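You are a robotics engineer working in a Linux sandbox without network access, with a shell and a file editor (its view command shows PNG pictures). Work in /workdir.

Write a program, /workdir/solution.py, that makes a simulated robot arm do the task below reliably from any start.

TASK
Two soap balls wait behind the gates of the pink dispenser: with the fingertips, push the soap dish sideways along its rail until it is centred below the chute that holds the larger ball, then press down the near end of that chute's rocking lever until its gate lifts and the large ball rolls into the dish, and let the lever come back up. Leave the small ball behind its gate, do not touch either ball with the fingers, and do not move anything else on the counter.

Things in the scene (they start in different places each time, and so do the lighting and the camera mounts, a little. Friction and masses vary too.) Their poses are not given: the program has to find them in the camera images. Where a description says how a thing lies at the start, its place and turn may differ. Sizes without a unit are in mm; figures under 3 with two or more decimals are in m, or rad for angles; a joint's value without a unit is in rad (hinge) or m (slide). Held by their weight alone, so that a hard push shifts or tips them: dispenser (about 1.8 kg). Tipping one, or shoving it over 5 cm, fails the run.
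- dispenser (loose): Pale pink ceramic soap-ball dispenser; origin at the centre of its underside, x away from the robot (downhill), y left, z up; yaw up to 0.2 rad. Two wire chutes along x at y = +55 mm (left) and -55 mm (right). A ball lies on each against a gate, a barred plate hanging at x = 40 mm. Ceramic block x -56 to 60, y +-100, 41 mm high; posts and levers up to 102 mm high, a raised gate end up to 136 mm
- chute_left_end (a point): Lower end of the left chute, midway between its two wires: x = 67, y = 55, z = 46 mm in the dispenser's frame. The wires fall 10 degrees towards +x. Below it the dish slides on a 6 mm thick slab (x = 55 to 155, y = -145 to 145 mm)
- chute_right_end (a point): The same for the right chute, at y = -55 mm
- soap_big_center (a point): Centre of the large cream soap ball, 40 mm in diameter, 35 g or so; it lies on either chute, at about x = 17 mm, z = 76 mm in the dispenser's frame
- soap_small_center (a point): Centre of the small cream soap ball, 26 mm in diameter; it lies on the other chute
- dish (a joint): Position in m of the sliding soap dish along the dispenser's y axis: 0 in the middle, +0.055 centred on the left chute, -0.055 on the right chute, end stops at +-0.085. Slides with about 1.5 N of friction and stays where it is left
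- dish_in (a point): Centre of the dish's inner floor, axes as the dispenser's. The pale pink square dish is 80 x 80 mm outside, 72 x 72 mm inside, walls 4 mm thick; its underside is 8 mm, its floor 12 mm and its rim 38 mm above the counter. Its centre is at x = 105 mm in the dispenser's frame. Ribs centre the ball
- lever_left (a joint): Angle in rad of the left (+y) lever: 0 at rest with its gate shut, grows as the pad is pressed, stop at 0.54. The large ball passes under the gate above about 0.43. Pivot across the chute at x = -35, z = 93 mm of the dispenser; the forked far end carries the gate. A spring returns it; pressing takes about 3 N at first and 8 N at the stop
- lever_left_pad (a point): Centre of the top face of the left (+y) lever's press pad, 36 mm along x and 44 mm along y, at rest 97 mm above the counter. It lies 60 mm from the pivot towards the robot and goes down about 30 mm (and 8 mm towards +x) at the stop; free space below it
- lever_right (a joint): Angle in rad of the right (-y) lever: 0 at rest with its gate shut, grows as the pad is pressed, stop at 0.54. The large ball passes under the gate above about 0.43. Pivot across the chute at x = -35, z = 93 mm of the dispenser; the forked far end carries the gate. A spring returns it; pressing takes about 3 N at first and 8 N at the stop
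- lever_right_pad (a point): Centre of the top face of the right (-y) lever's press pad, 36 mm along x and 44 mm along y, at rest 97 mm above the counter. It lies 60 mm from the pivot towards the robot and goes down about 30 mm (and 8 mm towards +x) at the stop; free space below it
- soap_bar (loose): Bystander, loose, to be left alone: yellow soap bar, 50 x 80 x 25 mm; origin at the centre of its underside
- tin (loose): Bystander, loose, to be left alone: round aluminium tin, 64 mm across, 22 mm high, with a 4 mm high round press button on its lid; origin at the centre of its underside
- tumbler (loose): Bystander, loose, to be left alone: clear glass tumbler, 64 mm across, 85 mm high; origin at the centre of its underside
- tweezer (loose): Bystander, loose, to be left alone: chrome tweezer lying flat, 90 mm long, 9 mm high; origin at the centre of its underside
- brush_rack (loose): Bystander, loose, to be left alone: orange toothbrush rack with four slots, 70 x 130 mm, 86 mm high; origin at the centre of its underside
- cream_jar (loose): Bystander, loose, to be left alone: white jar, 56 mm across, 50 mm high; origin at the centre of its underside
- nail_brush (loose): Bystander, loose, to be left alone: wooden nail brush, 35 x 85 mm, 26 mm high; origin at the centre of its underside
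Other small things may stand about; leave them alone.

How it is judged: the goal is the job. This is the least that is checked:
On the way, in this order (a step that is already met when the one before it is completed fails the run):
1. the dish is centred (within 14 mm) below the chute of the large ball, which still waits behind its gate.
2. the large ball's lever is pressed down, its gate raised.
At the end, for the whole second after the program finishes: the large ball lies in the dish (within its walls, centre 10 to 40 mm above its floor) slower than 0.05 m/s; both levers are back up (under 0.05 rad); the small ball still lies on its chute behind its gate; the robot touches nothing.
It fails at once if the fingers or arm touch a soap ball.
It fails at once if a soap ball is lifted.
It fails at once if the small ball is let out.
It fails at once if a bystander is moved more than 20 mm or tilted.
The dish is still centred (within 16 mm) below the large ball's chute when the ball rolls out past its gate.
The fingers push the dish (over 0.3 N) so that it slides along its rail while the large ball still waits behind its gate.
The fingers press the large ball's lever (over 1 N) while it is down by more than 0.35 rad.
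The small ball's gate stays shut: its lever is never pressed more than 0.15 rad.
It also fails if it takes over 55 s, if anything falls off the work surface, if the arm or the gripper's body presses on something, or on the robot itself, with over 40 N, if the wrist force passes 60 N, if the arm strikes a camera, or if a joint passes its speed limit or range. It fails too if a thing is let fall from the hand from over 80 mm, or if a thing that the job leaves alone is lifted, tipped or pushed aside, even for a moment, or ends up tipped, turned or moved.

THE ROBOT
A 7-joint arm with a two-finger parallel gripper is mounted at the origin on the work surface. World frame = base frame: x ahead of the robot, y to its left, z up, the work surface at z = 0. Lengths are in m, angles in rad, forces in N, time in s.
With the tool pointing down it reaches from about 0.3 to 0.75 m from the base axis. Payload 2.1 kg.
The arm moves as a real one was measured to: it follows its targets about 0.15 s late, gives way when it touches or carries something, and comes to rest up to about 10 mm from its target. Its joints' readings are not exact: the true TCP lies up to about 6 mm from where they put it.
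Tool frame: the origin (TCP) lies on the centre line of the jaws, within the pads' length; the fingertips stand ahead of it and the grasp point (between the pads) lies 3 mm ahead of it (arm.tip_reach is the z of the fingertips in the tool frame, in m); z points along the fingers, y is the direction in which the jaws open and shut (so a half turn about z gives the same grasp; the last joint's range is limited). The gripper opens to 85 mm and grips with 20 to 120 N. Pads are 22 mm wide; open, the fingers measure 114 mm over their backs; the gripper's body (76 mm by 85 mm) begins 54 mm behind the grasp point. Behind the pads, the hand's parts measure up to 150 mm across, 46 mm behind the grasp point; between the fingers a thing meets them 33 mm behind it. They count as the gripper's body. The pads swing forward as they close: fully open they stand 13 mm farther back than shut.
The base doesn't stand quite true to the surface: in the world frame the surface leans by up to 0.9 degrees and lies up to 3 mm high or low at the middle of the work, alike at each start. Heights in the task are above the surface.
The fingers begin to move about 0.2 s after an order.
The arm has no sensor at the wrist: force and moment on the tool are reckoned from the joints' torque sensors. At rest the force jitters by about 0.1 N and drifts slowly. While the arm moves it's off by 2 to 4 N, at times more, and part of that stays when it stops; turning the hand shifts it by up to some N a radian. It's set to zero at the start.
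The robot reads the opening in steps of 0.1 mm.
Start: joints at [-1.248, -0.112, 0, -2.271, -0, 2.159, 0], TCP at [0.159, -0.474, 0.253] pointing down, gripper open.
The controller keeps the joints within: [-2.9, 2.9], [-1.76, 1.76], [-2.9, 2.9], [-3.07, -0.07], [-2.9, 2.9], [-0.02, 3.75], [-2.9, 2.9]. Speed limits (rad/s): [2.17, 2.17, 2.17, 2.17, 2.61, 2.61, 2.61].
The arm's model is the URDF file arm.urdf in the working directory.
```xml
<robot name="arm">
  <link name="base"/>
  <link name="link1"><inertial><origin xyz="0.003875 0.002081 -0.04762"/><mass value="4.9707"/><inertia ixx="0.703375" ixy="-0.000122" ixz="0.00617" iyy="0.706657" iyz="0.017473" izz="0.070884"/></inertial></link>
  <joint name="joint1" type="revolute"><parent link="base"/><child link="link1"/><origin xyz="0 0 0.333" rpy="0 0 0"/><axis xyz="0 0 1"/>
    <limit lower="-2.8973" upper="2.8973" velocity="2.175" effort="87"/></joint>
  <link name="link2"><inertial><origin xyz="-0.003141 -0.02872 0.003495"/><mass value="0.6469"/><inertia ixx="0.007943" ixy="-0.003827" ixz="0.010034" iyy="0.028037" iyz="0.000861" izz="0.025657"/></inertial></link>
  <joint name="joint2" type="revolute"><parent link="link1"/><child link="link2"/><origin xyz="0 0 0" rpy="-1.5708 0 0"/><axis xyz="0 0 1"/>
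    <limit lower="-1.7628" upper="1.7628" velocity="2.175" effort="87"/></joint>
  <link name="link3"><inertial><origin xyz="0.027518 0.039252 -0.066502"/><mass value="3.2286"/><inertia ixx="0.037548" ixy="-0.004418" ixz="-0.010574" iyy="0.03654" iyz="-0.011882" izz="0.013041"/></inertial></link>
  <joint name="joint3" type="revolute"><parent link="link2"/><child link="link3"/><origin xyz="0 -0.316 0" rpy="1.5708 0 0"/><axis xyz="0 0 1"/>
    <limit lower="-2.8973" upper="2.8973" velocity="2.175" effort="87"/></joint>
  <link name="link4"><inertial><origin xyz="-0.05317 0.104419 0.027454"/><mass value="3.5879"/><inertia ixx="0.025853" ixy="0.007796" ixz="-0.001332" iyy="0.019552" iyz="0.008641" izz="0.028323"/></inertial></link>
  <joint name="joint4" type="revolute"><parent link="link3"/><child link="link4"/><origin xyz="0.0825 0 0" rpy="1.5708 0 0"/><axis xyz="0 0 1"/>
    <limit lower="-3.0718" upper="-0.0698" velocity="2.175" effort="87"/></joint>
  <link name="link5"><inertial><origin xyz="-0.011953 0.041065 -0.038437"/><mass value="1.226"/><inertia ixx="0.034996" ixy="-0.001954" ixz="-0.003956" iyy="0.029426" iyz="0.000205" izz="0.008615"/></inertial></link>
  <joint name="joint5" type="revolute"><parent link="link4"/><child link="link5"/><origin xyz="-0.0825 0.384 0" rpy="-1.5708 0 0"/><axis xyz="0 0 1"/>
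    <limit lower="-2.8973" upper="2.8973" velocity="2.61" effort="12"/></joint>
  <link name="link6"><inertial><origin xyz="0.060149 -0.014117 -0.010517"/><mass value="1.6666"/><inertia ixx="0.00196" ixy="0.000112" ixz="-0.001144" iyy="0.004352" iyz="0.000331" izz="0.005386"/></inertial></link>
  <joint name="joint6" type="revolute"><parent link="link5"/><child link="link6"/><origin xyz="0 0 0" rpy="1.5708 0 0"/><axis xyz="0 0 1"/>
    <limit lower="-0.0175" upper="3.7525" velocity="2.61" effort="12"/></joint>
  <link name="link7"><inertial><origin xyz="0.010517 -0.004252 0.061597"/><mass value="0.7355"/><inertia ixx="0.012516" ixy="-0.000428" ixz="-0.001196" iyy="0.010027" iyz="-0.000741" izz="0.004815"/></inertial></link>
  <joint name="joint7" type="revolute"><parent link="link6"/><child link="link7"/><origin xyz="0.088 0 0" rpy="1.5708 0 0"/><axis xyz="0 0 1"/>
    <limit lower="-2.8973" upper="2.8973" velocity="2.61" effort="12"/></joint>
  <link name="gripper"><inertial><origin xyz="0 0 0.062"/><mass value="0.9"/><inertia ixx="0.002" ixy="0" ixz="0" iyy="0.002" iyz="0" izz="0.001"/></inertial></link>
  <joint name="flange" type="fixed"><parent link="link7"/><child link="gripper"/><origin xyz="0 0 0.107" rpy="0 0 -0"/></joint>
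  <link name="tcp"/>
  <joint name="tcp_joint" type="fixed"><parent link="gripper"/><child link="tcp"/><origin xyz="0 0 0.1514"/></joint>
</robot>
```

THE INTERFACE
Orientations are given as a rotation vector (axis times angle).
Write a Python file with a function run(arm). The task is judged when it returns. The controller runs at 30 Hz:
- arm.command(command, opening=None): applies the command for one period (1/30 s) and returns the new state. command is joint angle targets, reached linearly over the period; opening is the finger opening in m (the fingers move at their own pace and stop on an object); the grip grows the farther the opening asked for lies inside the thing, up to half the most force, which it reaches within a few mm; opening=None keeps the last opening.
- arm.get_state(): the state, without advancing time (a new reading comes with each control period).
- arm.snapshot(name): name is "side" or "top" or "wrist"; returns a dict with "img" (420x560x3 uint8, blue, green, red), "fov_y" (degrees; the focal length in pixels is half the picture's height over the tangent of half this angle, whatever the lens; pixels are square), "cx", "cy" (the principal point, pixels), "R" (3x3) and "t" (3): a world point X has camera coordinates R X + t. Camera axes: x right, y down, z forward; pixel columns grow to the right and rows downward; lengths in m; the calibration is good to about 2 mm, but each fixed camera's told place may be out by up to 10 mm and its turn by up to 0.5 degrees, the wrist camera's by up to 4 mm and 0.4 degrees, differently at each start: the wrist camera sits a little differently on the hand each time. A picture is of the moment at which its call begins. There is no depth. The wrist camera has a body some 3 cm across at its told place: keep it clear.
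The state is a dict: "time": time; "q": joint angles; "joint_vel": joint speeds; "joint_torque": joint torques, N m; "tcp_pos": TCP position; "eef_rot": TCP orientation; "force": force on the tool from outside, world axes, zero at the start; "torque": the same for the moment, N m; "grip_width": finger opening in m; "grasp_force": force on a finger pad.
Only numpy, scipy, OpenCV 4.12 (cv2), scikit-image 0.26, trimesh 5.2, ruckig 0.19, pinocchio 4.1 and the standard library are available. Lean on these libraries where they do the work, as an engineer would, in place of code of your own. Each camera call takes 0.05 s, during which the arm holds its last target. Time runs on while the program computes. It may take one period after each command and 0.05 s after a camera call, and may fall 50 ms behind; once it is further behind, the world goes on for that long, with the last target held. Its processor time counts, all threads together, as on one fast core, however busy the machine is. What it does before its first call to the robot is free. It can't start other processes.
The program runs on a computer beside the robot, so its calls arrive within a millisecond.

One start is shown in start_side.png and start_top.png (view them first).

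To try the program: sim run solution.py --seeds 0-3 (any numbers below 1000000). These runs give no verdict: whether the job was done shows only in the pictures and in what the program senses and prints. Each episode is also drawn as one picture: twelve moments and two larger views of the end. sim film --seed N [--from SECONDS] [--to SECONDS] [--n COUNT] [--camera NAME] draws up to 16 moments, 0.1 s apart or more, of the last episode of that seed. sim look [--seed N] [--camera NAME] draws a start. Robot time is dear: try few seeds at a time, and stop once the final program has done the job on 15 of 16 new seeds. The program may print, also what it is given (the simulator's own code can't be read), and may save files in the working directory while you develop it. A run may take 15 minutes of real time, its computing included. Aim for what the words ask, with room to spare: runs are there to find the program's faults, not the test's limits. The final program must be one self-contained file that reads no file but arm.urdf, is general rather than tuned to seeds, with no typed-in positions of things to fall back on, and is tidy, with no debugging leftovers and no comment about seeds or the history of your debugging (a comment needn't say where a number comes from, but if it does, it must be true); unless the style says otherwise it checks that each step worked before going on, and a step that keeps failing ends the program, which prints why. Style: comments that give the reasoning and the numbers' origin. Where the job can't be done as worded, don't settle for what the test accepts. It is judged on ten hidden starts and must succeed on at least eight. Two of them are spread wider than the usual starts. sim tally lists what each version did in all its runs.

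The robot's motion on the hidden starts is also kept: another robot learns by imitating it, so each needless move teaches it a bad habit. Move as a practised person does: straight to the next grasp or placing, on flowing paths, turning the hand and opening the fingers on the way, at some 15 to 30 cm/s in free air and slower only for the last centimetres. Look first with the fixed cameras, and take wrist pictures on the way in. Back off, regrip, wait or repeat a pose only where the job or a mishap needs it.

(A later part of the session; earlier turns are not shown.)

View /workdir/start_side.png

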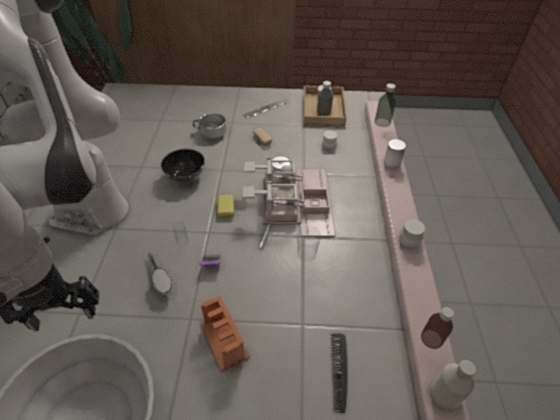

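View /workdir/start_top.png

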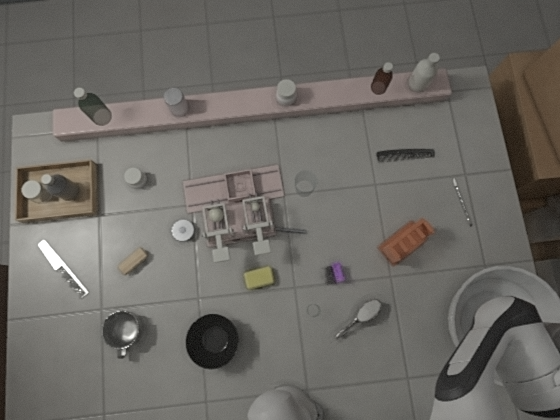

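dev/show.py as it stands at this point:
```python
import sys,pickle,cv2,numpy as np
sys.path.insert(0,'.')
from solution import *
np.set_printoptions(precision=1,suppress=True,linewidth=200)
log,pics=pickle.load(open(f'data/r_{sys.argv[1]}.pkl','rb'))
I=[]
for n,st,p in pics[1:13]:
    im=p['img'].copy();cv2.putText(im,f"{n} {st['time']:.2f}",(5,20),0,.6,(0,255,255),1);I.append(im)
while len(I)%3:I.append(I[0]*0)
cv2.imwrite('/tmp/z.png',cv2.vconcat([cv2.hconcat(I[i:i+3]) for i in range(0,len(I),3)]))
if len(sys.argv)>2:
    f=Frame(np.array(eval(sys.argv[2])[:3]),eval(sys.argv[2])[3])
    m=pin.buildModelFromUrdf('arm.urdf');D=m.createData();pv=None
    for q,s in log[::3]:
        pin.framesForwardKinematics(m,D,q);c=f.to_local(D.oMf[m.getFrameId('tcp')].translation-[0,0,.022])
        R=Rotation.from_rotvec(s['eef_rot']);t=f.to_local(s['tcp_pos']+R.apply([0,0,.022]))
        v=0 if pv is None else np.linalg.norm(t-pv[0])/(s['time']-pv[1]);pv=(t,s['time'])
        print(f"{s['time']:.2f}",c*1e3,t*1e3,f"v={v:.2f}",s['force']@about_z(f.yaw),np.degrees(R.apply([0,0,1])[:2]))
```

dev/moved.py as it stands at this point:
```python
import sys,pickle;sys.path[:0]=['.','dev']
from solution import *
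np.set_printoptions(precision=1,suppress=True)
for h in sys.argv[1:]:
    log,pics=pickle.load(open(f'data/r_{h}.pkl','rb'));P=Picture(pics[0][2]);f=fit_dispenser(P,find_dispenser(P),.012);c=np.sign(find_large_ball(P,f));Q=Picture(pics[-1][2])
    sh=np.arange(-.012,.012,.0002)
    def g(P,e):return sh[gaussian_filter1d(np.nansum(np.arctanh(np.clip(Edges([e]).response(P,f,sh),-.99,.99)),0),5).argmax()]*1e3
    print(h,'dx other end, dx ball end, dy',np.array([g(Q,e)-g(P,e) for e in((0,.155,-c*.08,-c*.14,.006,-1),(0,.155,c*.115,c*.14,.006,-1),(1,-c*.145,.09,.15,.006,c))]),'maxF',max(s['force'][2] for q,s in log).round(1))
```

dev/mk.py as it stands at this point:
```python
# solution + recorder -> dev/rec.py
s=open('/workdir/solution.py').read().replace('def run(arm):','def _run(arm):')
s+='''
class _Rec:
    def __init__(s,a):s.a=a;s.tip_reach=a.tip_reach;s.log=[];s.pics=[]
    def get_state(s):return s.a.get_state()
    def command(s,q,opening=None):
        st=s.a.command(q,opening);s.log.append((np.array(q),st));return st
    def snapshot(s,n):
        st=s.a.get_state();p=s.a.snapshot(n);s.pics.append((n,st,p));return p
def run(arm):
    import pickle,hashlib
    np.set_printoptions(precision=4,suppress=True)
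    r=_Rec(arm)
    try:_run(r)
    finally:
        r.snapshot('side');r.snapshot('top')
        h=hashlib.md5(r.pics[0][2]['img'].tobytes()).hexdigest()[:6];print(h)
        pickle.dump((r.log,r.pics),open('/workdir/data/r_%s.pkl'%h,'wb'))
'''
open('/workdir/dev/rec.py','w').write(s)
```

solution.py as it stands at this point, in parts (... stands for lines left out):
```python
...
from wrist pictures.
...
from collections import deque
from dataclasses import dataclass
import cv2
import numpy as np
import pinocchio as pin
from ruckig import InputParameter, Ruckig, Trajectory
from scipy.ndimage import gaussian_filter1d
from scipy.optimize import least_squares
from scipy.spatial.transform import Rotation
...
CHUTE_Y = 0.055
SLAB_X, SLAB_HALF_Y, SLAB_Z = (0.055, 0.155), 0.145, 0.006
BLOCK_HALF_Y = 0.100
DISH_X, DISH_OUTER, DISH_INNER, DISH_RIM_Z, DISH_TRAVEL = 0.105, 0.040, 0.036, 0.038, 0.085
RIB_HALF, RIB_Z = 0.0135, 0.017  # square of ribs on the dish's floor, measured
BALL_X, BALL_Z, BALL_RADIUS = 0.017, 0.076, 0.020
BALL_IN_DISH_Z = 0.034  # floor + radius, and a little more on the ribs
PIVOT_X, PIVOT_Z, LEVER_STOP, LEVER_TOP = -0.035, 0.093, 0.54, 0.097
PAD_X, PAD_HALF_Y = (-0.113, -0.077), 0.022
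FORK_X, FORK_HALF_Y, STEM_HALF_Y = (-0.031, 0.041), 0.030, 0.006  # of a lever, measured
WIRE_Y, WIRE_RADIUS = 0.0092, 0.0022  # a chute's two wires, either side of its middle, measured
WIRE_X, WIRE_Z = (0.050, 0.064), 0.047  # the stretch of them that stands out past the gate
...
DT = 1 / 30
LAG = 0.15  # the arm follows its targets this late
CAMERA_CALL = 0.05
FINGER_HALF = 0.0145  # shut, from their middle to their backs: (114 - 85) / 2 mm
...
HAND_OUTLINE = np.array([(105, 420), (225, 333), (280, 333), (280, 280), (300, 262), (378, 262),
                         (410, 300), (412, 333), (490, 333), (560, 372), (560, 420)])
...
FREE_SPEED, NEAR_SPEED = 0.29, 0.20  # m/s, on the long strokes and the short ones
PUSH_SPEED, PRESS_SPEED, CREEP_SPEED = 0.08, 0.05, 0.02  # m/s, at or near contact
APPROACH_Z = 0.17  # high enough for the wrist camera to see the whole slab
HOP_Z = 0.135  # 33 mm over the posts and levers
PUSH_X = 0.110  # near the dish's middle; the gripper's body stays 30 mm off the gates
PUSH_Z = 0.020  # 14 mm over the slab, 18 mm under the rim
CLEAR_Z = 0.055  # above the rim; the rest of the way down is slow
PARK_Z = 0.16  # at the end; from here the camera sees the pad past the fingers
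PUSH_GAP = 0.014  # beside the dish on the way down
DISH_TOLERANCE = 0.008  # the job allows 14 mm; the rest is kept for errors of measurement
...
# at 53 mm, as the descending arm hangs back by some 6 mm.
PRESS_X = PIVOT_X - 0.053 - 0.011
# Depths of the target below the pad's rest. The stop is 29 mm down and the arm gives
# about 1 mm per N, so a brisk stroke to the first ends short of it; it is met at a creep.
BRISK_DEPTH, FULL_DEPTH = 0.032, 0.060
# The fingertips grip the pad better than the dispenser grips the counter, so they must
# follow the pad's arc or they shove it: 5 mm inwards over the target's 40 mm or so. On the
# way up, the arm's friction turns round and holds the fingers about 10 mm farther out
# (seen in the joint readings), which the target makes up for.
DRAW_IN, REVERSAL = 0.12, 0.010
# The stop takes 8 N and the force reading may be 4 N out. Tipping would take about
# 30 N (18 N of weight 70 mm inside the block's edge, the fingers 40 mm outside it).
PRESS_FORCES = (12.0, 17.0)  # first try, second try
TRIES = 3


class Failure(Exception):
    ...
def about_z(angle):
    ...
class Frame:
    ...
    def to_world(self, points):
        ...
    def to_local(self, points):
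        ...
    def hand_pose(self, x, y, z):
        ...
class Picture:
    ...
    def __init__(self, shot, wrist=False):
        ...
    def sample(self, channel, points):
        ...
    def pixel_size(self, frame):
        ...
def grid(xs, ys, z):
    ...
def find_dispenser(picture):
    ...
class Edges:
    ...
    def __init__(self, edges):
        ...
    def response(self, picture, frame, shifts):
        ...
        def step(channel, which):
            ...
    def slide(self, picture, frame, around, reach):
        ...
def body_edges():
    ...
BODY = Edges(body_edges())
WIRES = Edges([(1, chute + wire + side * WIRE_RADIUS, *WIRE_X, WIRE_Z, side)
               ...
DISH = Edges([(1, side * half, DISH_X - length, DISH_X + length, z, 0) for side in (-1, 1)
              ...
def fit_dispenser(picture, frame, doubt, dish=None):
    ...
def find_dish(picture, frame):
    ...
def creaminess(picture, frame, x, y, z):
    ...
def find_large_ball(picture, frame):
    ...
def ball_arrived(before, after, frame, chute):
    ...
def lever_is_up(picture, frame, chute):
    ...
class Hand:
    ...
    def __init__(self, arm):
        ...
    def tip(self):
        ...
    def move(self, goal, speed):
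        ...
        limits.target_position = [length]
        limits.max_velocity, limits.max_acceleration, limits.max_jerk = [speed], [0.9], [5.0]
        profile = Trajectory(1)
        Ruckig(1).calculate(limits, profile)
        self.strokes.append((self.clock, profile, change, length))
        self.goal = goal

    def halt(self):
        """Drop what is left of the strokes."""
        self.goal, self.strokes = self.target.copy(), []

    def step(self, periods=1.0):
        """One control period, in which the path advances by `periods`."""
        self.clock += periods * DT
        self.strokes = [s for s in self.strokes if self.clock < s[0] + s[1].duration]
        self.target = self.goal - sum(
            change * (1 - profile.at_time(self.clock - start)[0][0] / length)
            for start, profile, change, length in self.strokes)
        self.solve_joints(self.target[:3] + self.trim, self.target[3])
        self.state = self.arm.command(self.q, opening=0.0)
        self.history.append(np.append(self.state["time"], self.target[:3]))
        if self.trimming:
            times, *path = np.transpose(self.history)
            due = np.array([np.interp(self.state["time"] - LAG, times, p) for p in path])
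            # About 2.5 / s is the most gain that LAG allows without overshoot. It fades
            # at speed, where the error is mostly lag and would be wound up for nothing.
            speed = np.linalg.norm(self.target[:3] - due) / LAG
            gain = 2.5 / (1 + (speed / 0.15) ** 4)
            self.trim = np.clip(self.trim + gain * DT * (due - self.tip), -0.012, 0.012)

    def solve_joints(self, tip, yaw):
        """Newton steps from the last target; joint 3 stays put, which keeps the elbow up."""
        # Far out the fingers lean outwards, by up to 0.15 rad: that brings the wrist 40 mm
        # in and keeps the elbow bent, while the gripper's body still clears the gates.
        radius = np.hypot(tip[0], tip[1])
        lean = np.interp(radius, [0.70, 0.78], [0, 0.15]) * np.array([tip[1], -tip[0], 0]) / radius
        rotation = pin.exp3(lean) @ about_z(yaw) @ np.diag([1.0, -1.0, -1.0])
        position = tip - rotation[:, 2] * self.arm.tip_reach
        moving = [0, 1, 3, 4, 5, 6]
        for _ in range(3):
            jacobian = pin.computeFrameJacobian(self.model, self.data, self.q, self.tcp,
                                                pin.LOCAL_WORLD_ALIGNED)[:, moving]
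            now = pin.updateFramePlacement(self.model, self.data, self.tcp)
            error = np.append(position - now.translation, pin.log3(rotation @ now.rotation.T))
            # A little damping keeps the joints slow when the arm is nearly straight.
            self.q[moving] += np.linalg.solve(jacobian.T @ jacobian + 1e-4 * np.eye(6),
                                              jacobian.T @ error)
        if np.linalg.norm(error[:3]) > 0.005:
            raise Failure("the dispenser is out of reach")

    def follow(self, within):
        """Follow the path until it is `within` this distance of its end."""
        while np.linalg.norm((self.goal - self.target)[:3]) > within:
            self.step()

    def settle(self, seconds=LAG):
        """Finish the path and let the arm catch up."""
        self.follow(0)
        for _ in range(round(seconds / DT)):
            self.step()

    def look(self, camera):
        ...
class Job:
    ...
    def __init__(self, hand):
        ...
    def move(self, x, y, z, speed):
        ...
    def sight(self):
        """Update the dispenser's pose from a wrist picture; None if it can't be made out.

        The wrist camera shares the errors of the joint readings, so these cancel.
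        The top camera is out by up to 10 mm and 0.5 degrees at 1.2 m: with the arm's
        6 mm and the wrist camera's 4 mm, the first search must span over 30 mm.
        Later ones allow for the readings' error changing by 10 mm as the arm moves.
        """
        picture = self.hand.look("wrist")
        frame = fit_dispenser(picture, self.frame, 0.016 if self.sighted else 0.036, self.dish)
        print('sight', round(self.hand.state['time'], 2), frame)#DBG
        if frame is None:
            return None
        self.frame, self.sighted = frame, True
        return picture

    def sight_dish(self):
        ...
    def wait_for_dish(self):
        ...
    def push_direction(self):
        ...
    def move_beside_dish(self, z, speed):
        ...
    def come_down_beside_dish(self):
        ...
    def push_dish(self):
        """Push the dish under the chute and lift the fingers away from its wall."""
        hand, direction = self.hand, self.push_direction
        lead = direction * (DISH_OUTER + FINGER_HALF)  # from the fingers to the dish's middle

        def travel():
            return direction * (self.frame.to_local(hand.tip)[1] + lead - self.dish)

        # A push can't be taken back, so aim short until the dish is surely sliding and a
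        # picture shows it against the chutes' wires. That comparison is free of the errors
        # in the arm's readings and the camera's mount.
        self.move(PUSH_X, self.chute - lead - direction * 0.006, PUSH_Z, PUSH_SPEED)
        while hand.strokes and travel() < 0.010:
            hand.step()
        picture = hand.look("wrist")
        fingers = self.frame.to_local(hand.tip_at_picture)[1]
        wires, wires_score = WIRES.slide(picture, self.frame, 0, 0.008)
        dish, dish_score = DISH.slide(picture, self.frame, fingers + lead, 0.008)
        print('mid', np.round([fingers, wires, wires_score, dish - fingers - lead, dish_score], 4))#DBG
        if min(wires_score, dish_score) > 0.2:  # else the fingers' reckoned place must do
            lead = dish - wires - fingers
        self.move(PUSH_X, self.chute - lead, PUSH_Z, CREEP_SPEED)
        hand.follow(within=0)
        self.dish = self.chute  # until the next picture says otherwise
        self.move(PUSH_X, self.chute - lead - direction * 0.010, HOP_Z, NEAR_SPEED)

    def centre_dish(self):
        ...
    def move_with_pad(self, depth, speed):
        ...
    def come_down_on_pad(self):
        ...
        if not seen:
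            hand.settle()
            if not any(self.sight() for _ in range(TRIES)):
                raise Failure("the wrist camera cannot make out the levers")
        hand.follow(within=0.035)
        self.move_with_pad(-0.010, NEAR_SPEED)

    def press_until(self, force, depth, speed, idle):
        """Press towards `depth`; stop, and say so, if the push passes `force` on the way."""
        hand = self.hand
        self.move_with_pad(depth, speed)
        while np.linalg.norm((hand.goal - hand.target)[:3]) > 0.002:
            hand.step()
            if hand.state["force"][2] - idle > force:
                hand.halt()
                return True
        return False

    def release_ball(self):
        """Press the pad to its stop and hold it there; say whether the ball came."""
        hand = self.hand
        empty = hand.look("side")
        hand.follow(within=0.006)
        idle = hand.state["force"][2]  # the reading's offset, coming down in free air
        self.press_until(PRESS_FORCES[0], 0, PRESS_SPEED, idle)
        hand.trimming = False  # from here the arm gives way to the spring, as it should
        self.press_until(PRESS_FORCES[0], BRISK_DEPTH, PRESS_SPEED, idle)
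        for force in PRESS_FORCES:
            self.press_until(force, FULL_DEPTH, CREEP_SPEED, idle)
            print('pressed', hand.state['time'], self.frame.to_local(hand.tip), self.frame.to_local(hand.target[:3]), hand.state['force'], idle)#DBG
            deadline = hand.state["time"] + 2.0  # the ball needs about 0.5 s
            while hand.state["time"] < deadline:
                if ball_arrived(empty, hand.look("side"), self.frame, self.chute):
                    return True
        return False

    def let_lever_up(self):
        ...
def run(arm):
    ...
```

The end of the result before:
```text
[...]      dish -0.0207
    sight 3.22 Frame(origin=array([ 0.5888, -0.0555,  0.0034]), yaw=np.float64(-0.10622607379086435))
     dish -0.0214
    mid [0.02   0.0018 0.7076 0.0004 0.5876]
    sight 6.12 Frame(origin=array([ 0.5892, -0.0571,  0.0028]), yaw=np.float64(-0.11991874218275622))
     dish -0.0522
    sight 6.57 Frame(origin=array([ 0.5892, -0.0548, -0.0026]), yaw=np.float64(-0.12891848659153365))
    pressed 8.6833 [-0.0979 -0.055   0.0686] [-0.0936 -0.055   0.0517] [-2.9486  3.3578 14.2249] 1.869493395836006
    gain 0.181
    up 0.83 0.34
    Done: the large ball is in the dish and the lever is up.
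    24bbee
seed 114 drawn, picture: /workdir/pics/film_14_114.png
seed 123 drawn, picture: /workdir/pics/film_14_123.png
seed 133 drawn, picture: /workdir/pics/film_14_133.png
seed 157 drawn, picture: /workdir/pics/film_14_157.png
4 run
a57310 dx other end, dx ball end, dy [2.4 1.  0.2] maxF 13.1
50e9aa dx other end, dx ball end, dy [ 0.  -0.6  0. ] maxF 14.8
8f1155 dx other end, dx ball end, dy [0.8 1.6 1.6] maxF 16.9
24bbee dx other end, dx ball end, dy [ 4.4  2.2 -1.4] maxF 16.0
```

```bash
cd /workdir; python3 dev/show.py a57310 "[.540,-.171,-.002,.096]" | tail -78;  python3 dev/show.py 24bbee "[.589,-.056,0.001,-.12]" | tail -70
```

View /tmp/z.png

```text
1.78 [  -2.5 -133.8  183.4] [ -46.5 -137.   190.9] v=0.29 [-1.   2.7 -1. ] [ 0.7 -0.1]
1.88 [  24.9 -125.   180. ] [ -18.3 -129.   187.3] v=0.30 [-0.7  1.9 -1.6] [ 1.2 -0.3]
1.98 [  51.5 -116.4  176.7] [  10.  -120.9  183.7] v=0.30 [-1.8  2.1 -1.3] [ 1.6 -0.4]
2.13 [  81.5 -106.7  173. ] [  50.4 -107.6  178.6] v=0.29 [0.6 2.5 1.4] [ 1.9 -0.3]
2.23 [  93.2 -103.1  169.2] [  71.7 -100.5  174.9] v=0.23 [-1.8  3.1 -1.3] [ 1.8 -0.2]
2.33 [ 100.9 -100.1  158.7] [ 87.  -96.7 171.2] v=0.16 [ 0.6  2.2 -0.6] [ 1.7 -0.1]
2.43 [105.7 -97.6 140.9] [ 96.3 -95.2 164.5] v=0.11 [-0.2  1.   1.7] [1.5 0. ]
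2.53 [107.3 -96.7 120.7] [ 99.  -92.7 150.7] v=0.14 [-0.4  1.6  0.7] [0.7 0.3]
2.68 [107.6 -96.8  90.7] [ 99.  -89.5 119.5] v=0.21 [-0.8  3.5 -1. ] [-0.4  0.8]
2.78 [108.5 -97.5  72.5] [ 99.7 -90.1  98.5] v=0.21 [-1.7  2.7 -0.7] [-0.6  0.9]
2.88 [109.5 -98.6  59.8] [100.4 -91.4  78.9] v=0.20 [-2.   3.  -0.8] [-0.6  0.8]
2.98 [110.6 -98.9  50. ] [101.3 -92.4  62.8] v=0.16 [-0.5  2.8 -1.4] [-0.4  0.8]
3.08 [111.7 -99.   42.1] [102.2 -93.   51.8] v=0.11 [-1.3  4.6 -0.4] [-0.2  0.7]
3.18 [112.7 -99.1  34.6] [103.2 -93.3  44.7] v=0.07 [0.3 3.5 0.3] [-0.1  0.6]
3.28 [113.5 -99.2  26.8] [104.2 -93.3  39.2] v=0.06 [ 0.1  3.3 -0.5] [0.1 0.6]
3.38 [114.2 -99.   21.4] [104.9 -93.2  32.8] v=0.06 [-0.1  2.6 -1. ] [0.2 0.5]
3.48 [114.8 -95.7  19.9] [105.5 -93.   25.6] v=0.07 [-0.6  3.  -0.9] [0.2 0.5]
3.58 [115.4 -88.4  19.3] [106.5 -92.1  20.8] v=0.05 [-0.3  2.8 -0.1] [0.2 0.5]
3.68 [115.7 -80.4  19.3] [108.3 -88.1  19.6] v=0.05 [-0.8  2.3 -0.3] [0.2 0.6]
3.78 [115.5 -72.   19.5] [111.7 -81.1  19.6] v=0.08 [-1.   2.3 -0.9] [0.2 0.6]
3.88 [114.4 -63.4  19.6] [114.9 -73.6  19.3] v=0.08 [-2.6  0.7  0.2] [0.1 0.6]
3.98 [112.7 -52.6  19.8] [116.3 -67.2  18.2] v=0.07 [-0.6 -0.8  1.5] [-0.   0.6]
4.13 [110.8 -41.1  20.5] [116.8 -56.   16.4] v=0.08 [-1.1  1.9  0.4] [-0.4  0.7]
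4.23 [108.9 -29.8  21.3] [116.8 -47.3  16.5] v=0.09 [0.9 0.7 0.2] [-0.6  0.8]
4.33 [107.2 -18.9  22.1] [116.7 -36.9  16.6] v=0.10 [ 0.6  0.1 -1.2] [-0.5  0.7]
4.43 [105.6  -8.3  22.8] [115.7 -25.2  16.9] v=0.12 [ 0.4 -0.5 -2.1] [-0.6  0.7]
4.53 [104.2  -0.1  23.5] [114.  -13.8  17.4] v=0.12 [ 1.5  0.2 -0.4] [-0.6  0.7]
4.63 [103.1   2.7  24. ] [111.9  -3.8  18.2] v=0.10 [ 2.   1.1 -0.3] [-0.7  0.7]
4.73 [102.4   2.6  24.4] [109.6   2.5  19.2] v=0.07 [ 0.9  1.7 -1. ] [-0.7  0.7]
4.83 [102.3   2.2  26.5] [107.    3.5  20.2] v=0.03 [-0.3  2.7 -0.1] [-0.8  0.7]
4.93 [103.    1.2  34.9] [104.6   2.7  21.2] v=0.03 [ 0.4  3.2 -0.5] [-0.9  0.6]
5.03 [103.8  -0.3  51. ] [105.6   1.5  25.2] v=0.04 [-0.2  2.6 -1.4] [-0.6  0.5]
5.13 [104.   -1.9  70.7] [109.9  -0.7  36. ] v=0.12 [-1.5  2.6 -2.5] [0.3 0.2]
5.23 [103.8  -3.6  90.8] [113.2  -3.1  54.3] v=0.19 [-0.8  2.7 -2.9] [1. 0.]
5.33 [103.4  -5.1 110.7] [113.6  -4.9  77.2] v=0.23 [-1.4  4.1 -1.7] [ 1.2 -0.1]
5.43 [102.9  -6.4 127.4] [112.3  -6.2 100.4] v=0.23 [-1.9  3.2 -1.2] [ 1.3 -0.2]
5.53 [ 99.1  -6.  136.4] [110.4  -7.  120.5] v=0.20 [-1.3  3.3 -1.2] [ 1.2 -0.3]
5.63 [ 87.9  -2.7 137.8] [107.8  -7.2 134.2] v=0.14 [-1.   2.9  0.2] [ 1.1 -0.3]
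5.73 [ 62.3   5.1 137. ] [102.4  -6.  138.2] v=0.07 [1.4 1.8 0.9] [ 0.7 -0.2]
5.88 [ 28.6  15.5 137. ] [ 76.3   1.7 130.6] v=0.19 [ 2.2  2.  -0.9] [-1.3  0.3]
5.98 [  0.7  24.  137.2] [ 52.9   8.6 127.9] v=0.25 [ 0.5  0.8 -0.9] [-2.3  0.5]
6.08 [-27.1  32.6 137.3] [ 25.4  16.8 128.6] v=0.29 [-0.9  2.7 -1. ] [-2.8  0.7]
6.18 [-54.7  41.  137.4] [ -4.   26.1 130.7] v=0.31 [-0.9  3.  -1.6] [-3.   0.8]
6.33 [-92.4  52.7 137.2] [-49.4  40.7 132.2] v=0.32 [-1.8  3.3 -0.9] [-3.1  0.8]
6.48 [-102.9   56.9  131.8] [-85.7  52.5 132.7] v=0.25 [-1.5  2.7 -0.6] [-2.8  0.8]
6.58 [-104.    57.4  122.8] [-100.2   57.9  132.1] v=0.15 [-2.7  1.7  0.3] [-2.3  0.7]
6.68 [-102.4   56.7  113.6] [-107.    60.5  127.5] v=0.09 [-2.9  2.7  0.5] [-1.8  0.5]
6.78 [-100.2   55.8  107.6] [-108.8   61.3  120.4] v=0.07 [-2.4  2.5  0. ] [-1.4  0.4]
6.88 [-97.7  54.8 101.6] [-107.7   60.8  113.7] v=0.07 [-2.4  3.   0.8] [-1.1  0.3]
6.98 [-95.5  53.9  96.1] [-105.8   60.   107.1] v=0.07 [-2.3  1.6 -0.1] [-0.9  0.3]
7.08 [-95.3  53.9  93.4] [-104.    59.4  100.8] v=0.07 [-1.7  2.  -0.4] [-0.9  0.2]
7.18 [-94.7  53.9  88.7] [-103.7   59.2   96.5] v=0.04 [-2.6  3.5  3.6] [-1.1  0.3]
7.28 [-94.1  53.9  83.7] [-103.7   59.2   94.4] v=0.02 [-3.2  4.3  4.6] [-1.2  0.3]
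7.38 [-93.5  53.9  78.7] [-103.5   59.2   91.7] v=0.03 [-2.6  5.9  4.1] [-1.2  0.3]
7.48 [-92.9  53.9  73.8] [-103.1   59.2   87.7] v=0.04 [-2.5  5.8  4.7] [-1.2  0.3]
7.58 [-92.3  53.9  68.8] [-102.3   59.3   82.9] v=0.05 [-2.8  6.7  5.9] [-1.2  0.3]
7.68 [-91.8  53.9  64.4] [-101.1   59.4   78.3] v=0.05 [-3.   6.5  6.2] [-1.   0.3]
7.78 [-91.6  53.9  62.5] [-99.7  59.4  74.2] v=0.04 [-2.6  7.4  6.5] [-0.9  0.3]
7.88 [-91.3  53.9  60.6] [-98.6  59.2  71.4] v=0.03 [-1.8  6.5  6.3] [-0.8  0.2]
7.98 [-91.1  53.9  58.6] [-97.9  59.   69.8] v=0.02 [-2.5  6.5  6.2] [-0.8  0.2]
8.08 [-90.9  53.9  56.6] [-97.5  58.9  68.7] v=0.01 [-1.6  7.1  7.2] [-0.8  0.2]
8.18 [-90.6  53.9  54.6] [-96.9  58.9  67.6] v=0.01 [-3.3  7.8 12.4] [-0.7  0.2]
8.33 [-90.5  53.9  54. ] [-96.8  58.9  67.6] v=0.00 [-4.9  8.1 12.9] [-0.7  0.2]
8.43 [-91.5  53.9  54.8] [-96.8  58.9  67.6] v=0.00 [-4.8  8.1 13. ] [-0.7  0.2]
8.53 [-96.3  53.9  59.9] [-96.8  58.9  67.6] v=0.00 [-5.   8.1 12.8] [-0.7  0.2]
8.63 [-101.4   53.9   67.7] [-96.8  58.9  67.6] v=0.00 [-4.8  7.9 12.2] [-0.7  0.2]
8.73 [-103.2   53.9   75.7] [-97.1  58.9  68.3] v=0.01 [-2.4  7.2  6.1] [-0.6  0.2]
8.83 [-104.1   53.9   83.6] [-98.   58.6  70.7] v=0.03 [-3.1  7.4  4.1] [-0.4  0.1]
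8.93 [-105.    53.9   91.2] [-99.8  58.1  75.7] v=0.05 [-3.9  6.3  2.6] [-0.3  0.1]
9.03 [-105.5   53.9   96.9] [-101.7   57.4   83.2] v=0.08 [-4.3  5.3  1.4] [-0.3  0.1]
9.13 [-105.5   53.9  105.7] [-102.9   57.    90.9] v=0.08 [-4.1  6.1  1.9] [-0.3  0.1]
9.23 [-105.5   53.9  120.7] [-103.2   56.9   98. ] v=0.07 [-3.9  5.1  0.6] [-0.1  0. ]
9.33 [-105.5   53.9  137.5] [-101.1   55.9  107.5] v=0.10 [-0.7  4.3 -1.9] [ 0.4 -0.1]
9.43 [-105.5   53.9  151.1] [-98.4  54.4 121.8] v=0.15 [-0.5  3.5 -1.9] [ 0.7 -0.2]
9.53 [-105.5   53.9  157.3] [-97.1  53.7 138.9] v=0.17 [-0.8  3.5 -3.8] [ 0.9 -0.3]
9.63 [-105.5   53.9  158.3] [-98.   54.  152.3] v=0.13 [-1.  3. -1.] [ 1.  -0.3]
9.73 [-105.5   53.9  158.3] [-99.7  54.7 158. ] v=0.06 [-1.1  3.5 -1. ] [ 0.9 -0.3]
9.83 [-105.5   53.9  158.3] [-100.7   55.1  158. ] v=0.01 [-0.4  3.8 -1.7] [ 0.7 -0.2]
3.13 [111.6  47.1 112.6] [102.6  47.6 146.6] v=0.14 [-0.3  2.8  2.8] [0.5 0.6]
3.28 [112.   47.1  87.8] [101.   48.2 116.3] v=0.20 [-0.4  2.7  0.6] [-0.6  0.6]
3.38 [113.3  46.4  71. ] [102.1  47.7  95.9] v=0.20 [-0.6  4.1  1.6] [-0.8  0.6]
3.48 [113.9  46.5  58.7] [103.5  47.2  76.6] v=0.19 [-1.   2.9 -0.2] [-0.7  0.6]
3.58 [114.7  46.9  49.4] [104.6  46.9  61.2] v=0.15 [-0.9  4.4 -0.2] [-0.6  0.6]
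3.68 [115.6  47.4  41.9] [105.5  47.1  51. ] v=0.10 [-0.3  2.4  0.7] [-0.4  0.6]
3.78 [116.3  47.8  34.3] [106.2  47.5  44.5] v=0.07 [-1.7  3.4  0.6] [-0.3  0.6]
3.88 [116.9  48.2  26.9] [106.7  48.   39. ] v=0.05 [-1.2  4.5  1.9] [-0.1  0.6]
3.98 [117.4  47.6  23.2] [106.9  48.4  32.5] v=0.07 [-0.6  4.1  1.4] [-0.1  0.6]
4.08 [118.   42.5  22.2] [107.1  48.4  26.1] v=0.06 [0.3 3.1 0.5] [-0.   0.6]
4.18 [118.6  34.8  21.8] [108.2  46.2  22.8] v=0.04 [-1.   3.7  0.6] [0.1 0.4]
4.28 [118.8  26.7  21.7] [109.7  39.6  22.7] v=0.07 [-1.7  4.2  1.4] [0.2 0.1]
4.38 [118.7  18.7  21.6] [110.6  32.   23. ] v=0.08 [-1.8  5.   1. ] [ 0.2 -0.1]
4.48 [118.5  10.8  21.4] [111.   24.7  22.9] v=0.07 [-1.   5.7  1.3] [ 0.2 -0.1]
4.63 [118.2   6.3  21.3] [111.5  12.6  22.8] v=0.08 [-2.   4.5 -0.4] [ 0.2 -0.1]
4.73 [117.7   4.7  21.2] [111.7   7.4  22.7] v=0.05 [-1.   4.1 -0.5] [ 0.2 -0.1]
4.83 [117.2   2.9  21.1] [111.7   6.4  22.7] v=0.01 [-0.7  4.3 -0.4] [ 0.2 -0.1]
4.93 [116.8   1.7  21.1] [111.7   6.3  22.7] v=0.00 [-0.6  4.7 -0.3] [ 0.2 -0.1]
5.03 [116.3   1.3  21.2] [111.7   5.7  22.7] v=0.01 [-0.9  4.6 -0.4] [ 0.2 -0.1]
5.13 [115.8   1.   24.7] [111.8   4.9  22.7] v=0.01 [-1.7  5.  -0.3] [ 0.2 -0.1]
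5.23 [115.3   1.6  36. ] [111.8   4.3  22.7] v=0.01 [-1.2  4.8 -0.9] [ 0.2 -0.1]
5.33 [114.9   2.9  54.3] [113.7   4.2  25. ] v=0.03 [-0.5  2.4 -2.8] [ 0.4 -0.1]
5.43 [114.4   4.6  74.8] [119.9   4.3  36.7] v=0.13 [-1.2  1.9 -2.4] [ 1.4 -0.2]
5.53 [113.6   6.5  95.3] [123.7   4.4  58. ] v=0.22 [-0.1  2.  -1.2] [ 1.9 -0.3]
5.63 [112.8   8.3 115. ] [123.9   4.6  83.1] v=0.25 [0.3 2.3 1.1] [ 2.  -0.3]
5.73 [111.1   9.6 129.9] [121.9   5.9 106.5] v=0.24 [-1.4  3.7  0.9] [ 1.9 -0.2]
5.83 [104.1   9.  136.4] [118.9   7.9 125. ] v=0.19 [-1.   2.8  1.2] [ 1.6 -0.2]
5.93 [ 88.5   5.3 137.1] [114.8   8.9 135.7] v=0.12 [0.7 3.3 1. ] [ 1.2 -0.1]
6.03 [ 59.3  -3.8 136.9] [106.4   8.2 136.4] v=0.08 [2.4 2.8 0.9] [ 0.5 -0.1]
6.18 [ 25. -15. 137.] [ 75.9  -0.2 129.4] v=0.22 [1.9 3.8 0.5] [-1.7  0. ]
6.28 [ -2.9 -24.2 137.2] [ 51.9 -10.3 128.6] v=0.26 [ 0.2  4.5 -0.2] [-2.4  0.1]
6.38 [-30.6 -33.3 137.3] [ 23.6 -21.6 130.2] v=0.30 [ 1.2  3.2 -0.5] [-2.8  0.2]
6.48 [-63.8 -44.2 137.4] [ -6.5 -31.4 132.1] v=0.32 [-0.3  3.2  0.3] [-3.   0.3]
6.68 [-94.6 -53.6 135.1] [-64.7 -47.5 133. ] v=0.30 [-0.1  3.   1.2] [-3.   0.5]
6.78 [-101.7  -53.9  126.1] [-86.1 -52.7 133. ] v=0.22 [-0.3  4.1  1.8] [-2.7  0.5]
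6.88 [-102.8  -53.2  115.4] [-100.1  -54.3  129.5] v=0.15 [-1.   3.1  2.3] [-2.3  0.4]
6.98 [-101.7  -53.1  107.4] [-107.2  -53.6  120.8] v=0.11 [ 0.4  3.1 -0.6] [-1.9  0.4]
7.08 [-99.6 -52.9 102.5] [-109.6  -53.5  112.4] v=0.09 [-0.6  3.1 -0.1] [-1.6  0.3]
7.18 [-97.1 -52.8  97. ] [-108.2  -53.6  106.6] v=0.06 [-0.3  2.3 -0.9] [-1.3  0.2]
7.28 [-95.7 -52.7  93.2] [-106.4  -53.7  101.6] v=0.05 [-0.5  3.2 -0.1] [-1.1  0.2]
7.38 [-95.4 -52.7  89.9] [-105.2  -53.5   96.8] v=0.05 [-2.1  2.9  2.9] [-1.   0.2]
7.48 [-94.8 -52.7  84.9] [-105.3  -53.5   94.2] v=0.03 [-2.2  2.2  3. ] [-1.2  0.2]
7.58 [-94.2 -52.7  80. ] [-105.3  -53.5   92.1] v=0.02 [-2.3  2.6  4.5] [-1.2  0.2]
7.68 [-93.6 -52.7  75. ] [-105.1  -53.4   88.7] v=0.03 [-1.9  2.5  5.3] [-1.3  0.2]
7.78 [-93.  -52.7  70. ] [-104.5  -53.3   84. ] v=0.05 [-1.8  2.   5.2] [-1.2  0.2]
7.88 [-92.4 -52.7  65.1] [-103.5  -53.2   79. ] v=0.05 [-1.6  2.8  5.6] [-1.1  0.2]
7.98 [-92.  -52.7  61.6] [-102.3  -53.1   74.6] v=0.05 [-1.5  3.2  5.9] [-1.   0.1]
8.08 [-91.7 -52.7  59.8] [-101.   -53.1   70.9] v=0.04 [-1.6  2.8  7.2] [-0.9  0.1]
8.18 [-91.5 -52.7  57.8] [-100.   -53.    68.6] v=0.03 [-1.2  2.7  7.3] [-0.9  0.1]
8.28 [-91.3 -52.7  55.8] [-99.4 -53.   67.2] v=0.01 [-1.3  3.3  7.1] [-0.8  0.1]
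8.38 [-91.  -52.7  53.8] [-98.9 -53.   66.1] v=0.01 [-1.3  3.4  8.3] [-0.8  0.1]
8.48 [-90.8 -52.7  51.9] [-98.4 -53.   65.1] v=0.01 [-3.3  3.5 13.7] [-0.7  0.1]
8.58 [-90.6 -52.7  49.9] [-98.3 -53.   65.1] v=0.00 [-3.7  3.1 12.9] [-0.7  0.1]
8.68 [-90.3 -52.7  47.9] [-98.3 -53.   65. ] v=0.00 [-3.3  3.  14.2] [-0.7  0.1]
8.83 [-90.4 -52.7  47.9] [-98.3 -53.   64.9] v=0.00 [-3.9  3.1 15.9] [-0.7  0.1]
8.93 [-92.5 -52.7  49.9] [-98.3 -53.   64.9] v=0.00 [-3.9  3.1 16. ] [-0.7  0.1]
9.03 [-98.  -52.7  56.4] [-98.3 -53.   64.9] v=0.00 [-4.   3.1 16. ] [-0.7  0.1]
9.13 [-102.   -52.6   64.3] [-98.3 -52.9  65.1] v=0.00 [-3.4  3.2 13.3] [-0.7  0.1]
9.23 [-103.2  -52.6   72.3] [-98.6 -52.9  65.9] v=0.01 [-0.9  3.1  7.2] [-0.6  0.1]
9.33 [-104.2  -52.6   80.2] [-99.5 -52.9  68.3] v=0.02 [-3.6  2.5  6.3] [-0.4  0. ]
9.43 [-105.1  -52.6   88. ] [-101.1  -52.9   72.9] v=0.05 [-5.   2.4  5.2] [-0.3  0. ]
9.53 [-105.7  -52.6   94.6] [-102.2  -52.9   80.5] v=0.08 [-4.6  2.1  4. ] [-0.1 -0. ]
9.63 [-105.8  -52.6  103.6] [-102.4  -52.9   89. ] v=0.09 [-4.   2.5  2.6] [ 0. -0.]
9.73 [-105.8  -52.6  118.6] [-102.5  -53.    96.8] v=0.08 [-3.6  2.   2.7] [ 0.2 -0.1]
9.83 [-105.8  -52.6  135.4] [-101.   -53.1  106.2] v=0.10 [-2.1  2.9 -1.8] [ 0.6 -0.1]
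9.93 [-105.8  -52.6  149. ] [-99.3 -53.2 120.1] v=0.14 [-1.1  4.3 -1. ] [ 0.8 -0.2]
10.03 [-105.8  -52.6  155.2] [-98.2 -53.2 137.2] v=0.17 [-0.4  2.2  1.2] [ 0.9 -0.2]
10.13 [-105.8  -52.6  156.2] [-99.2 -53.1 150.7] v=0.14 [-0.4  2.4  1.7] [ 1.  -0.2]
10.23 [-105.8  -52.6  156.2] [-101.   -52.9  156.2] v=0.06 [-0.5  2.9  0.6] [ 0.9 -0.2]
10.33 [-105.8  -52.6  156.2] [-102.1  -52.9  156. ] v=0.01 [-0.4  2.7  0.3] [ 0.8 -0.1]
```

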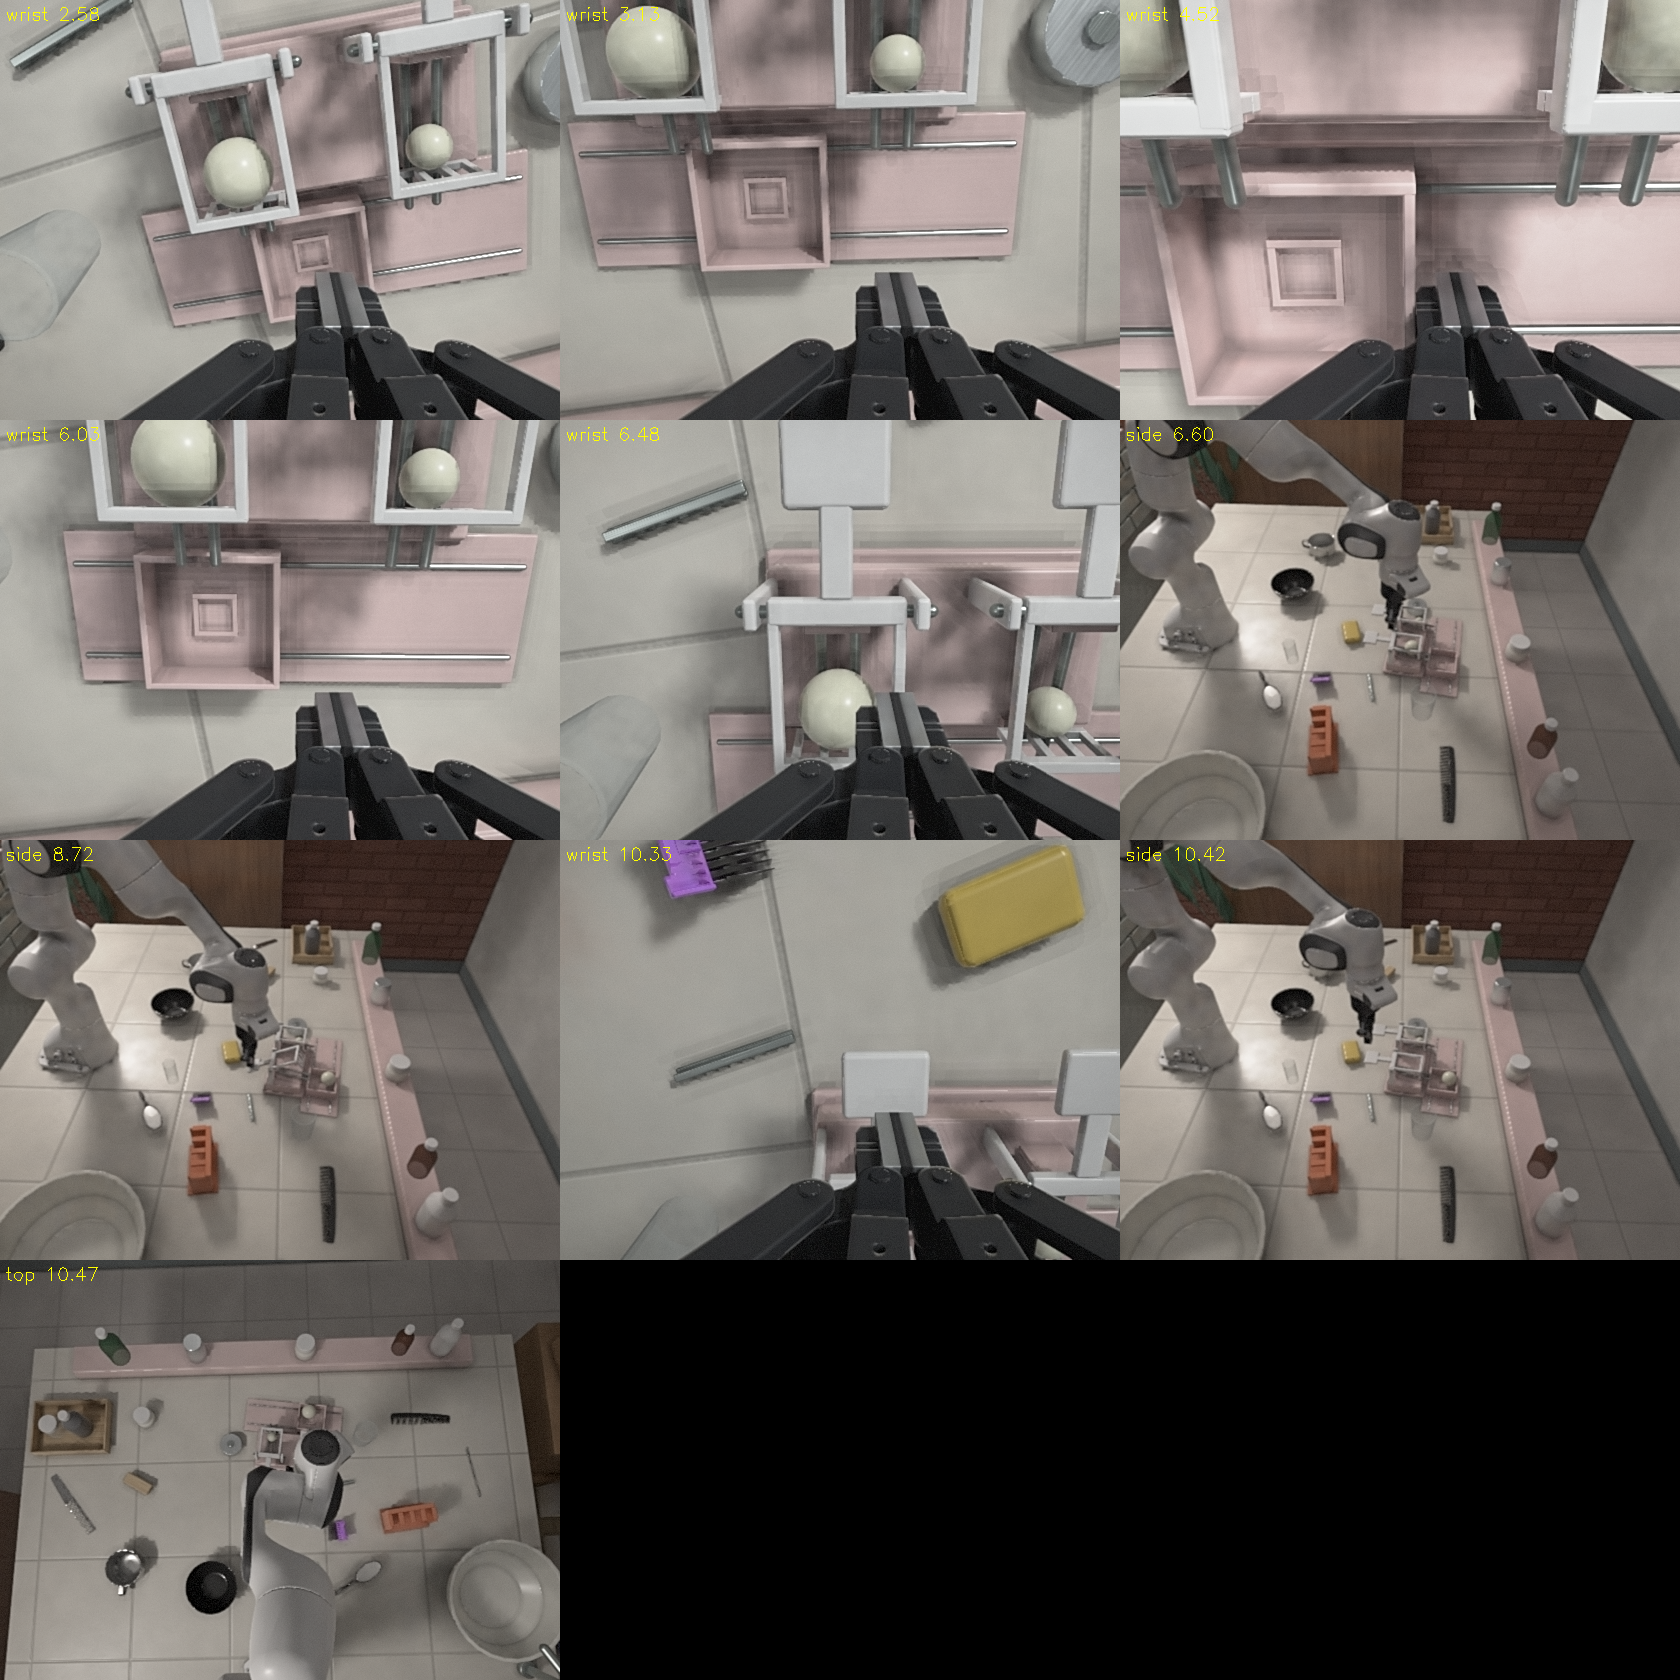

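```bash
cd /workdir; python3 - <<'E'
s=open('solution.py').read()
def rep(a,b):
    global s
    assert s.count(a)==1,(a,s.count(a));s=s.replace(a,b)
def between(a,b,new):
    global s
    i=s.index(a);j=s.index(b,i) if b else len(s);s=s[:i]+new+s[j:]
rep('''    def halt(self):''','''    def strokes_left(self):
        """What is still to come of each stroke."""
        return [change * (1 - profile.at_time(self.clock - start)[0][0] / length)
                for start, profile, change, length in self.strokes]

    def distance_left(self):
        """Summed over the strokes, so that two opposite ones don't pass for having arrived."""
        return sum(np.linalg.norm(left[:3]) for left in self.strokes_left())

    def halt(self):''')
between("        self.target = self.goal - sum(","        self.solve_joints(self.target","        self.target = self.goal - sum(self.strokes_left())\n")
rep("while np.linalg.norm((self.goal - self.target)[:3]) > within:","while self.distance_left() > within:")
between("    def press_until","    def release_ball",'''    def press(self, depth, speed, limit):
        """Press towards `depth`, but stop if the upward force reading passes `limit`."""
        hand = self.hand
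        self.move_with_pad(depth, speed)
        while hand.distance_left() > 0.002:
            hand.step()
            if hand.state["force"][2] > limit:
                hand.halt()

''')
rep("self.press_until(PRESS_FORCES[0], 0, PRESS_SPEED, idle)","self.press(0, PRESS_SPEED, idle + PRESS_FORCES[0])")
rep("self.press_until(PRESS_FORCES[0], BRISK_DEPTH, PRESS_SPEED, idle)","self.press(BRISK_DEPTH, PRESS_SPEED, idle + PRESS_FORCES[0])")
rep("self.press_until(force, FULL_DEPTH, CREEP_SPEED, idle)","self.press(FULL_DEPTH, CREEP_SPEED, idle + force)")
rep("holds the fingers about 10 mm farther out","holds the fingers 10 to 15 mm farther out")
rep("DRAW_IN, REVERSAL = 0.12, 0.010","DRAW_IN, REVERSAL = 0.12, 0.014")
rep("lead - direction * 0.006, PUSH_Z","lead - direction * 0.003, PUSH_Z")
rep("        hand.follow(within=0)\n        self.dish","        hand.follow(within=0.0005)\n        self.dish")
rep('''    def settle(self, seconds=LAG):''','''    def settle(self):''')
rep("round(seconds / DT)","int(LAG / DT)")
open('solution.py','w').write(s)
E
python3 dev/mk.py; python3 - <<'E'
s=open('/workdir/dev/rec.py').read()
# faults: first push overshoots 13 mm, full lean, pictures 1, 4 (after push) and the first of the levers are rejected
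s=s.replace("            lead = dish - wires - fingers\n","            lead = dish - wires - fingers\n        if not hasattr(self,'o'):self.o=1;lead-=direction*.013\n")
s=s.replace("[0.70, 0.78]","[0.56, 0.64]")
s=s.replace("        if frame is None:\n            return None\n        self.frame,","        self.n=getattr(self,'n',0)+1\n        if frame is None or self.n in (1,7,9):\n            print(' rejected');return None\n        self.frame,")
open('/workdir/dev/fault.py','w').write(s)
E
sim run dev/fault.py --seeds 5 | tee /tmp/o.txt;python3 dev/moved.py $(grep -E '^    [0-9a-f]{6}$' /tmp/o.txt)
```

```text
seed 5: ran (19.9 s)
  peaks (forces smoothed over 0.04 s; joint_speed as a share of its limit): {'wrist_N': 16.44, 'joint_speed': 0.34}
  printed:
    top Frame(origin=array([0.5204, 0.1297, 0.    ]), yaw=np.float64(-0.10132254544104771)) 0.055 -0.014399999999999344
    sight 2.63 None
     rejected
    sight 3.22 Frame(origin=array([0.5195, 0.1293, 0.0026]), yaw=np.float64(-0.06788128529267361))
     dish -0.013
    sight 3.73 Frame(origin=array([0.5195, 0.1298, 0.0022]), yaw=np.float64(-0.07128914209244462))
     dish -0.0123
    mid [-0.0529  0.0053  0.1415  0.0011  0.2994]
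    sight 7.13 Frame(origin=array([0.5221, 0.1318, 0.0033]), yaw=np.float64(-0.07513815342144887))
     dish 0.0654
    sight 8.15 Frame(origin=array([0.5255, 0.1334, 0.002 ]), yaw=np.float64(-0.05522118270401928))
     dish 0.0633
    sight 8.7 Frame(origin=array([0.5245, 0.1318, 0.0049]), yaw=np.float64(-0.06262496696676015))
     dish 0.0647
    mid [0.1149 0.0011 0.261  0.0032 0.4657]
    sight 11.5 Frame(origin=array([0.5243, 0.1322, 0.0047]), yaw=np.float64(-0.06923523301003165))
     rejected
    sight 12.98 Frame(origin=array([0.5231, 0.1307, 0.0048]), yaw=np.float64(-0.07249199358591035))
     dish 0.057
    sight 13.1 Frame(origin=array([0.5231, 0.1307, 0.0048]), yaw=np.float64(-0.07278612865454585))
     rejected
    sight 14.82 Frame(origin=array([0.5228, 0.135 , 0.0004]), yaw=np.float64(-0.08445043451623223))
    pressed 16.8 [-0.0952  0.0539  0.0696] [-0.094  0.055  0.055] [-2.3259 -6.2977 14.6227] 2.4648435467999956
    gain 0.182
    up 0.96 0.37
    Done: the large ball is in the dish and the lever is up.
    6877eb
seed 5 drawn, picture: /workdir/pics/film_15_5.png
1 run
6877eb dx other end, dx ball end, dy [-4.6  3.8 -1.2] maxF 16.6
```

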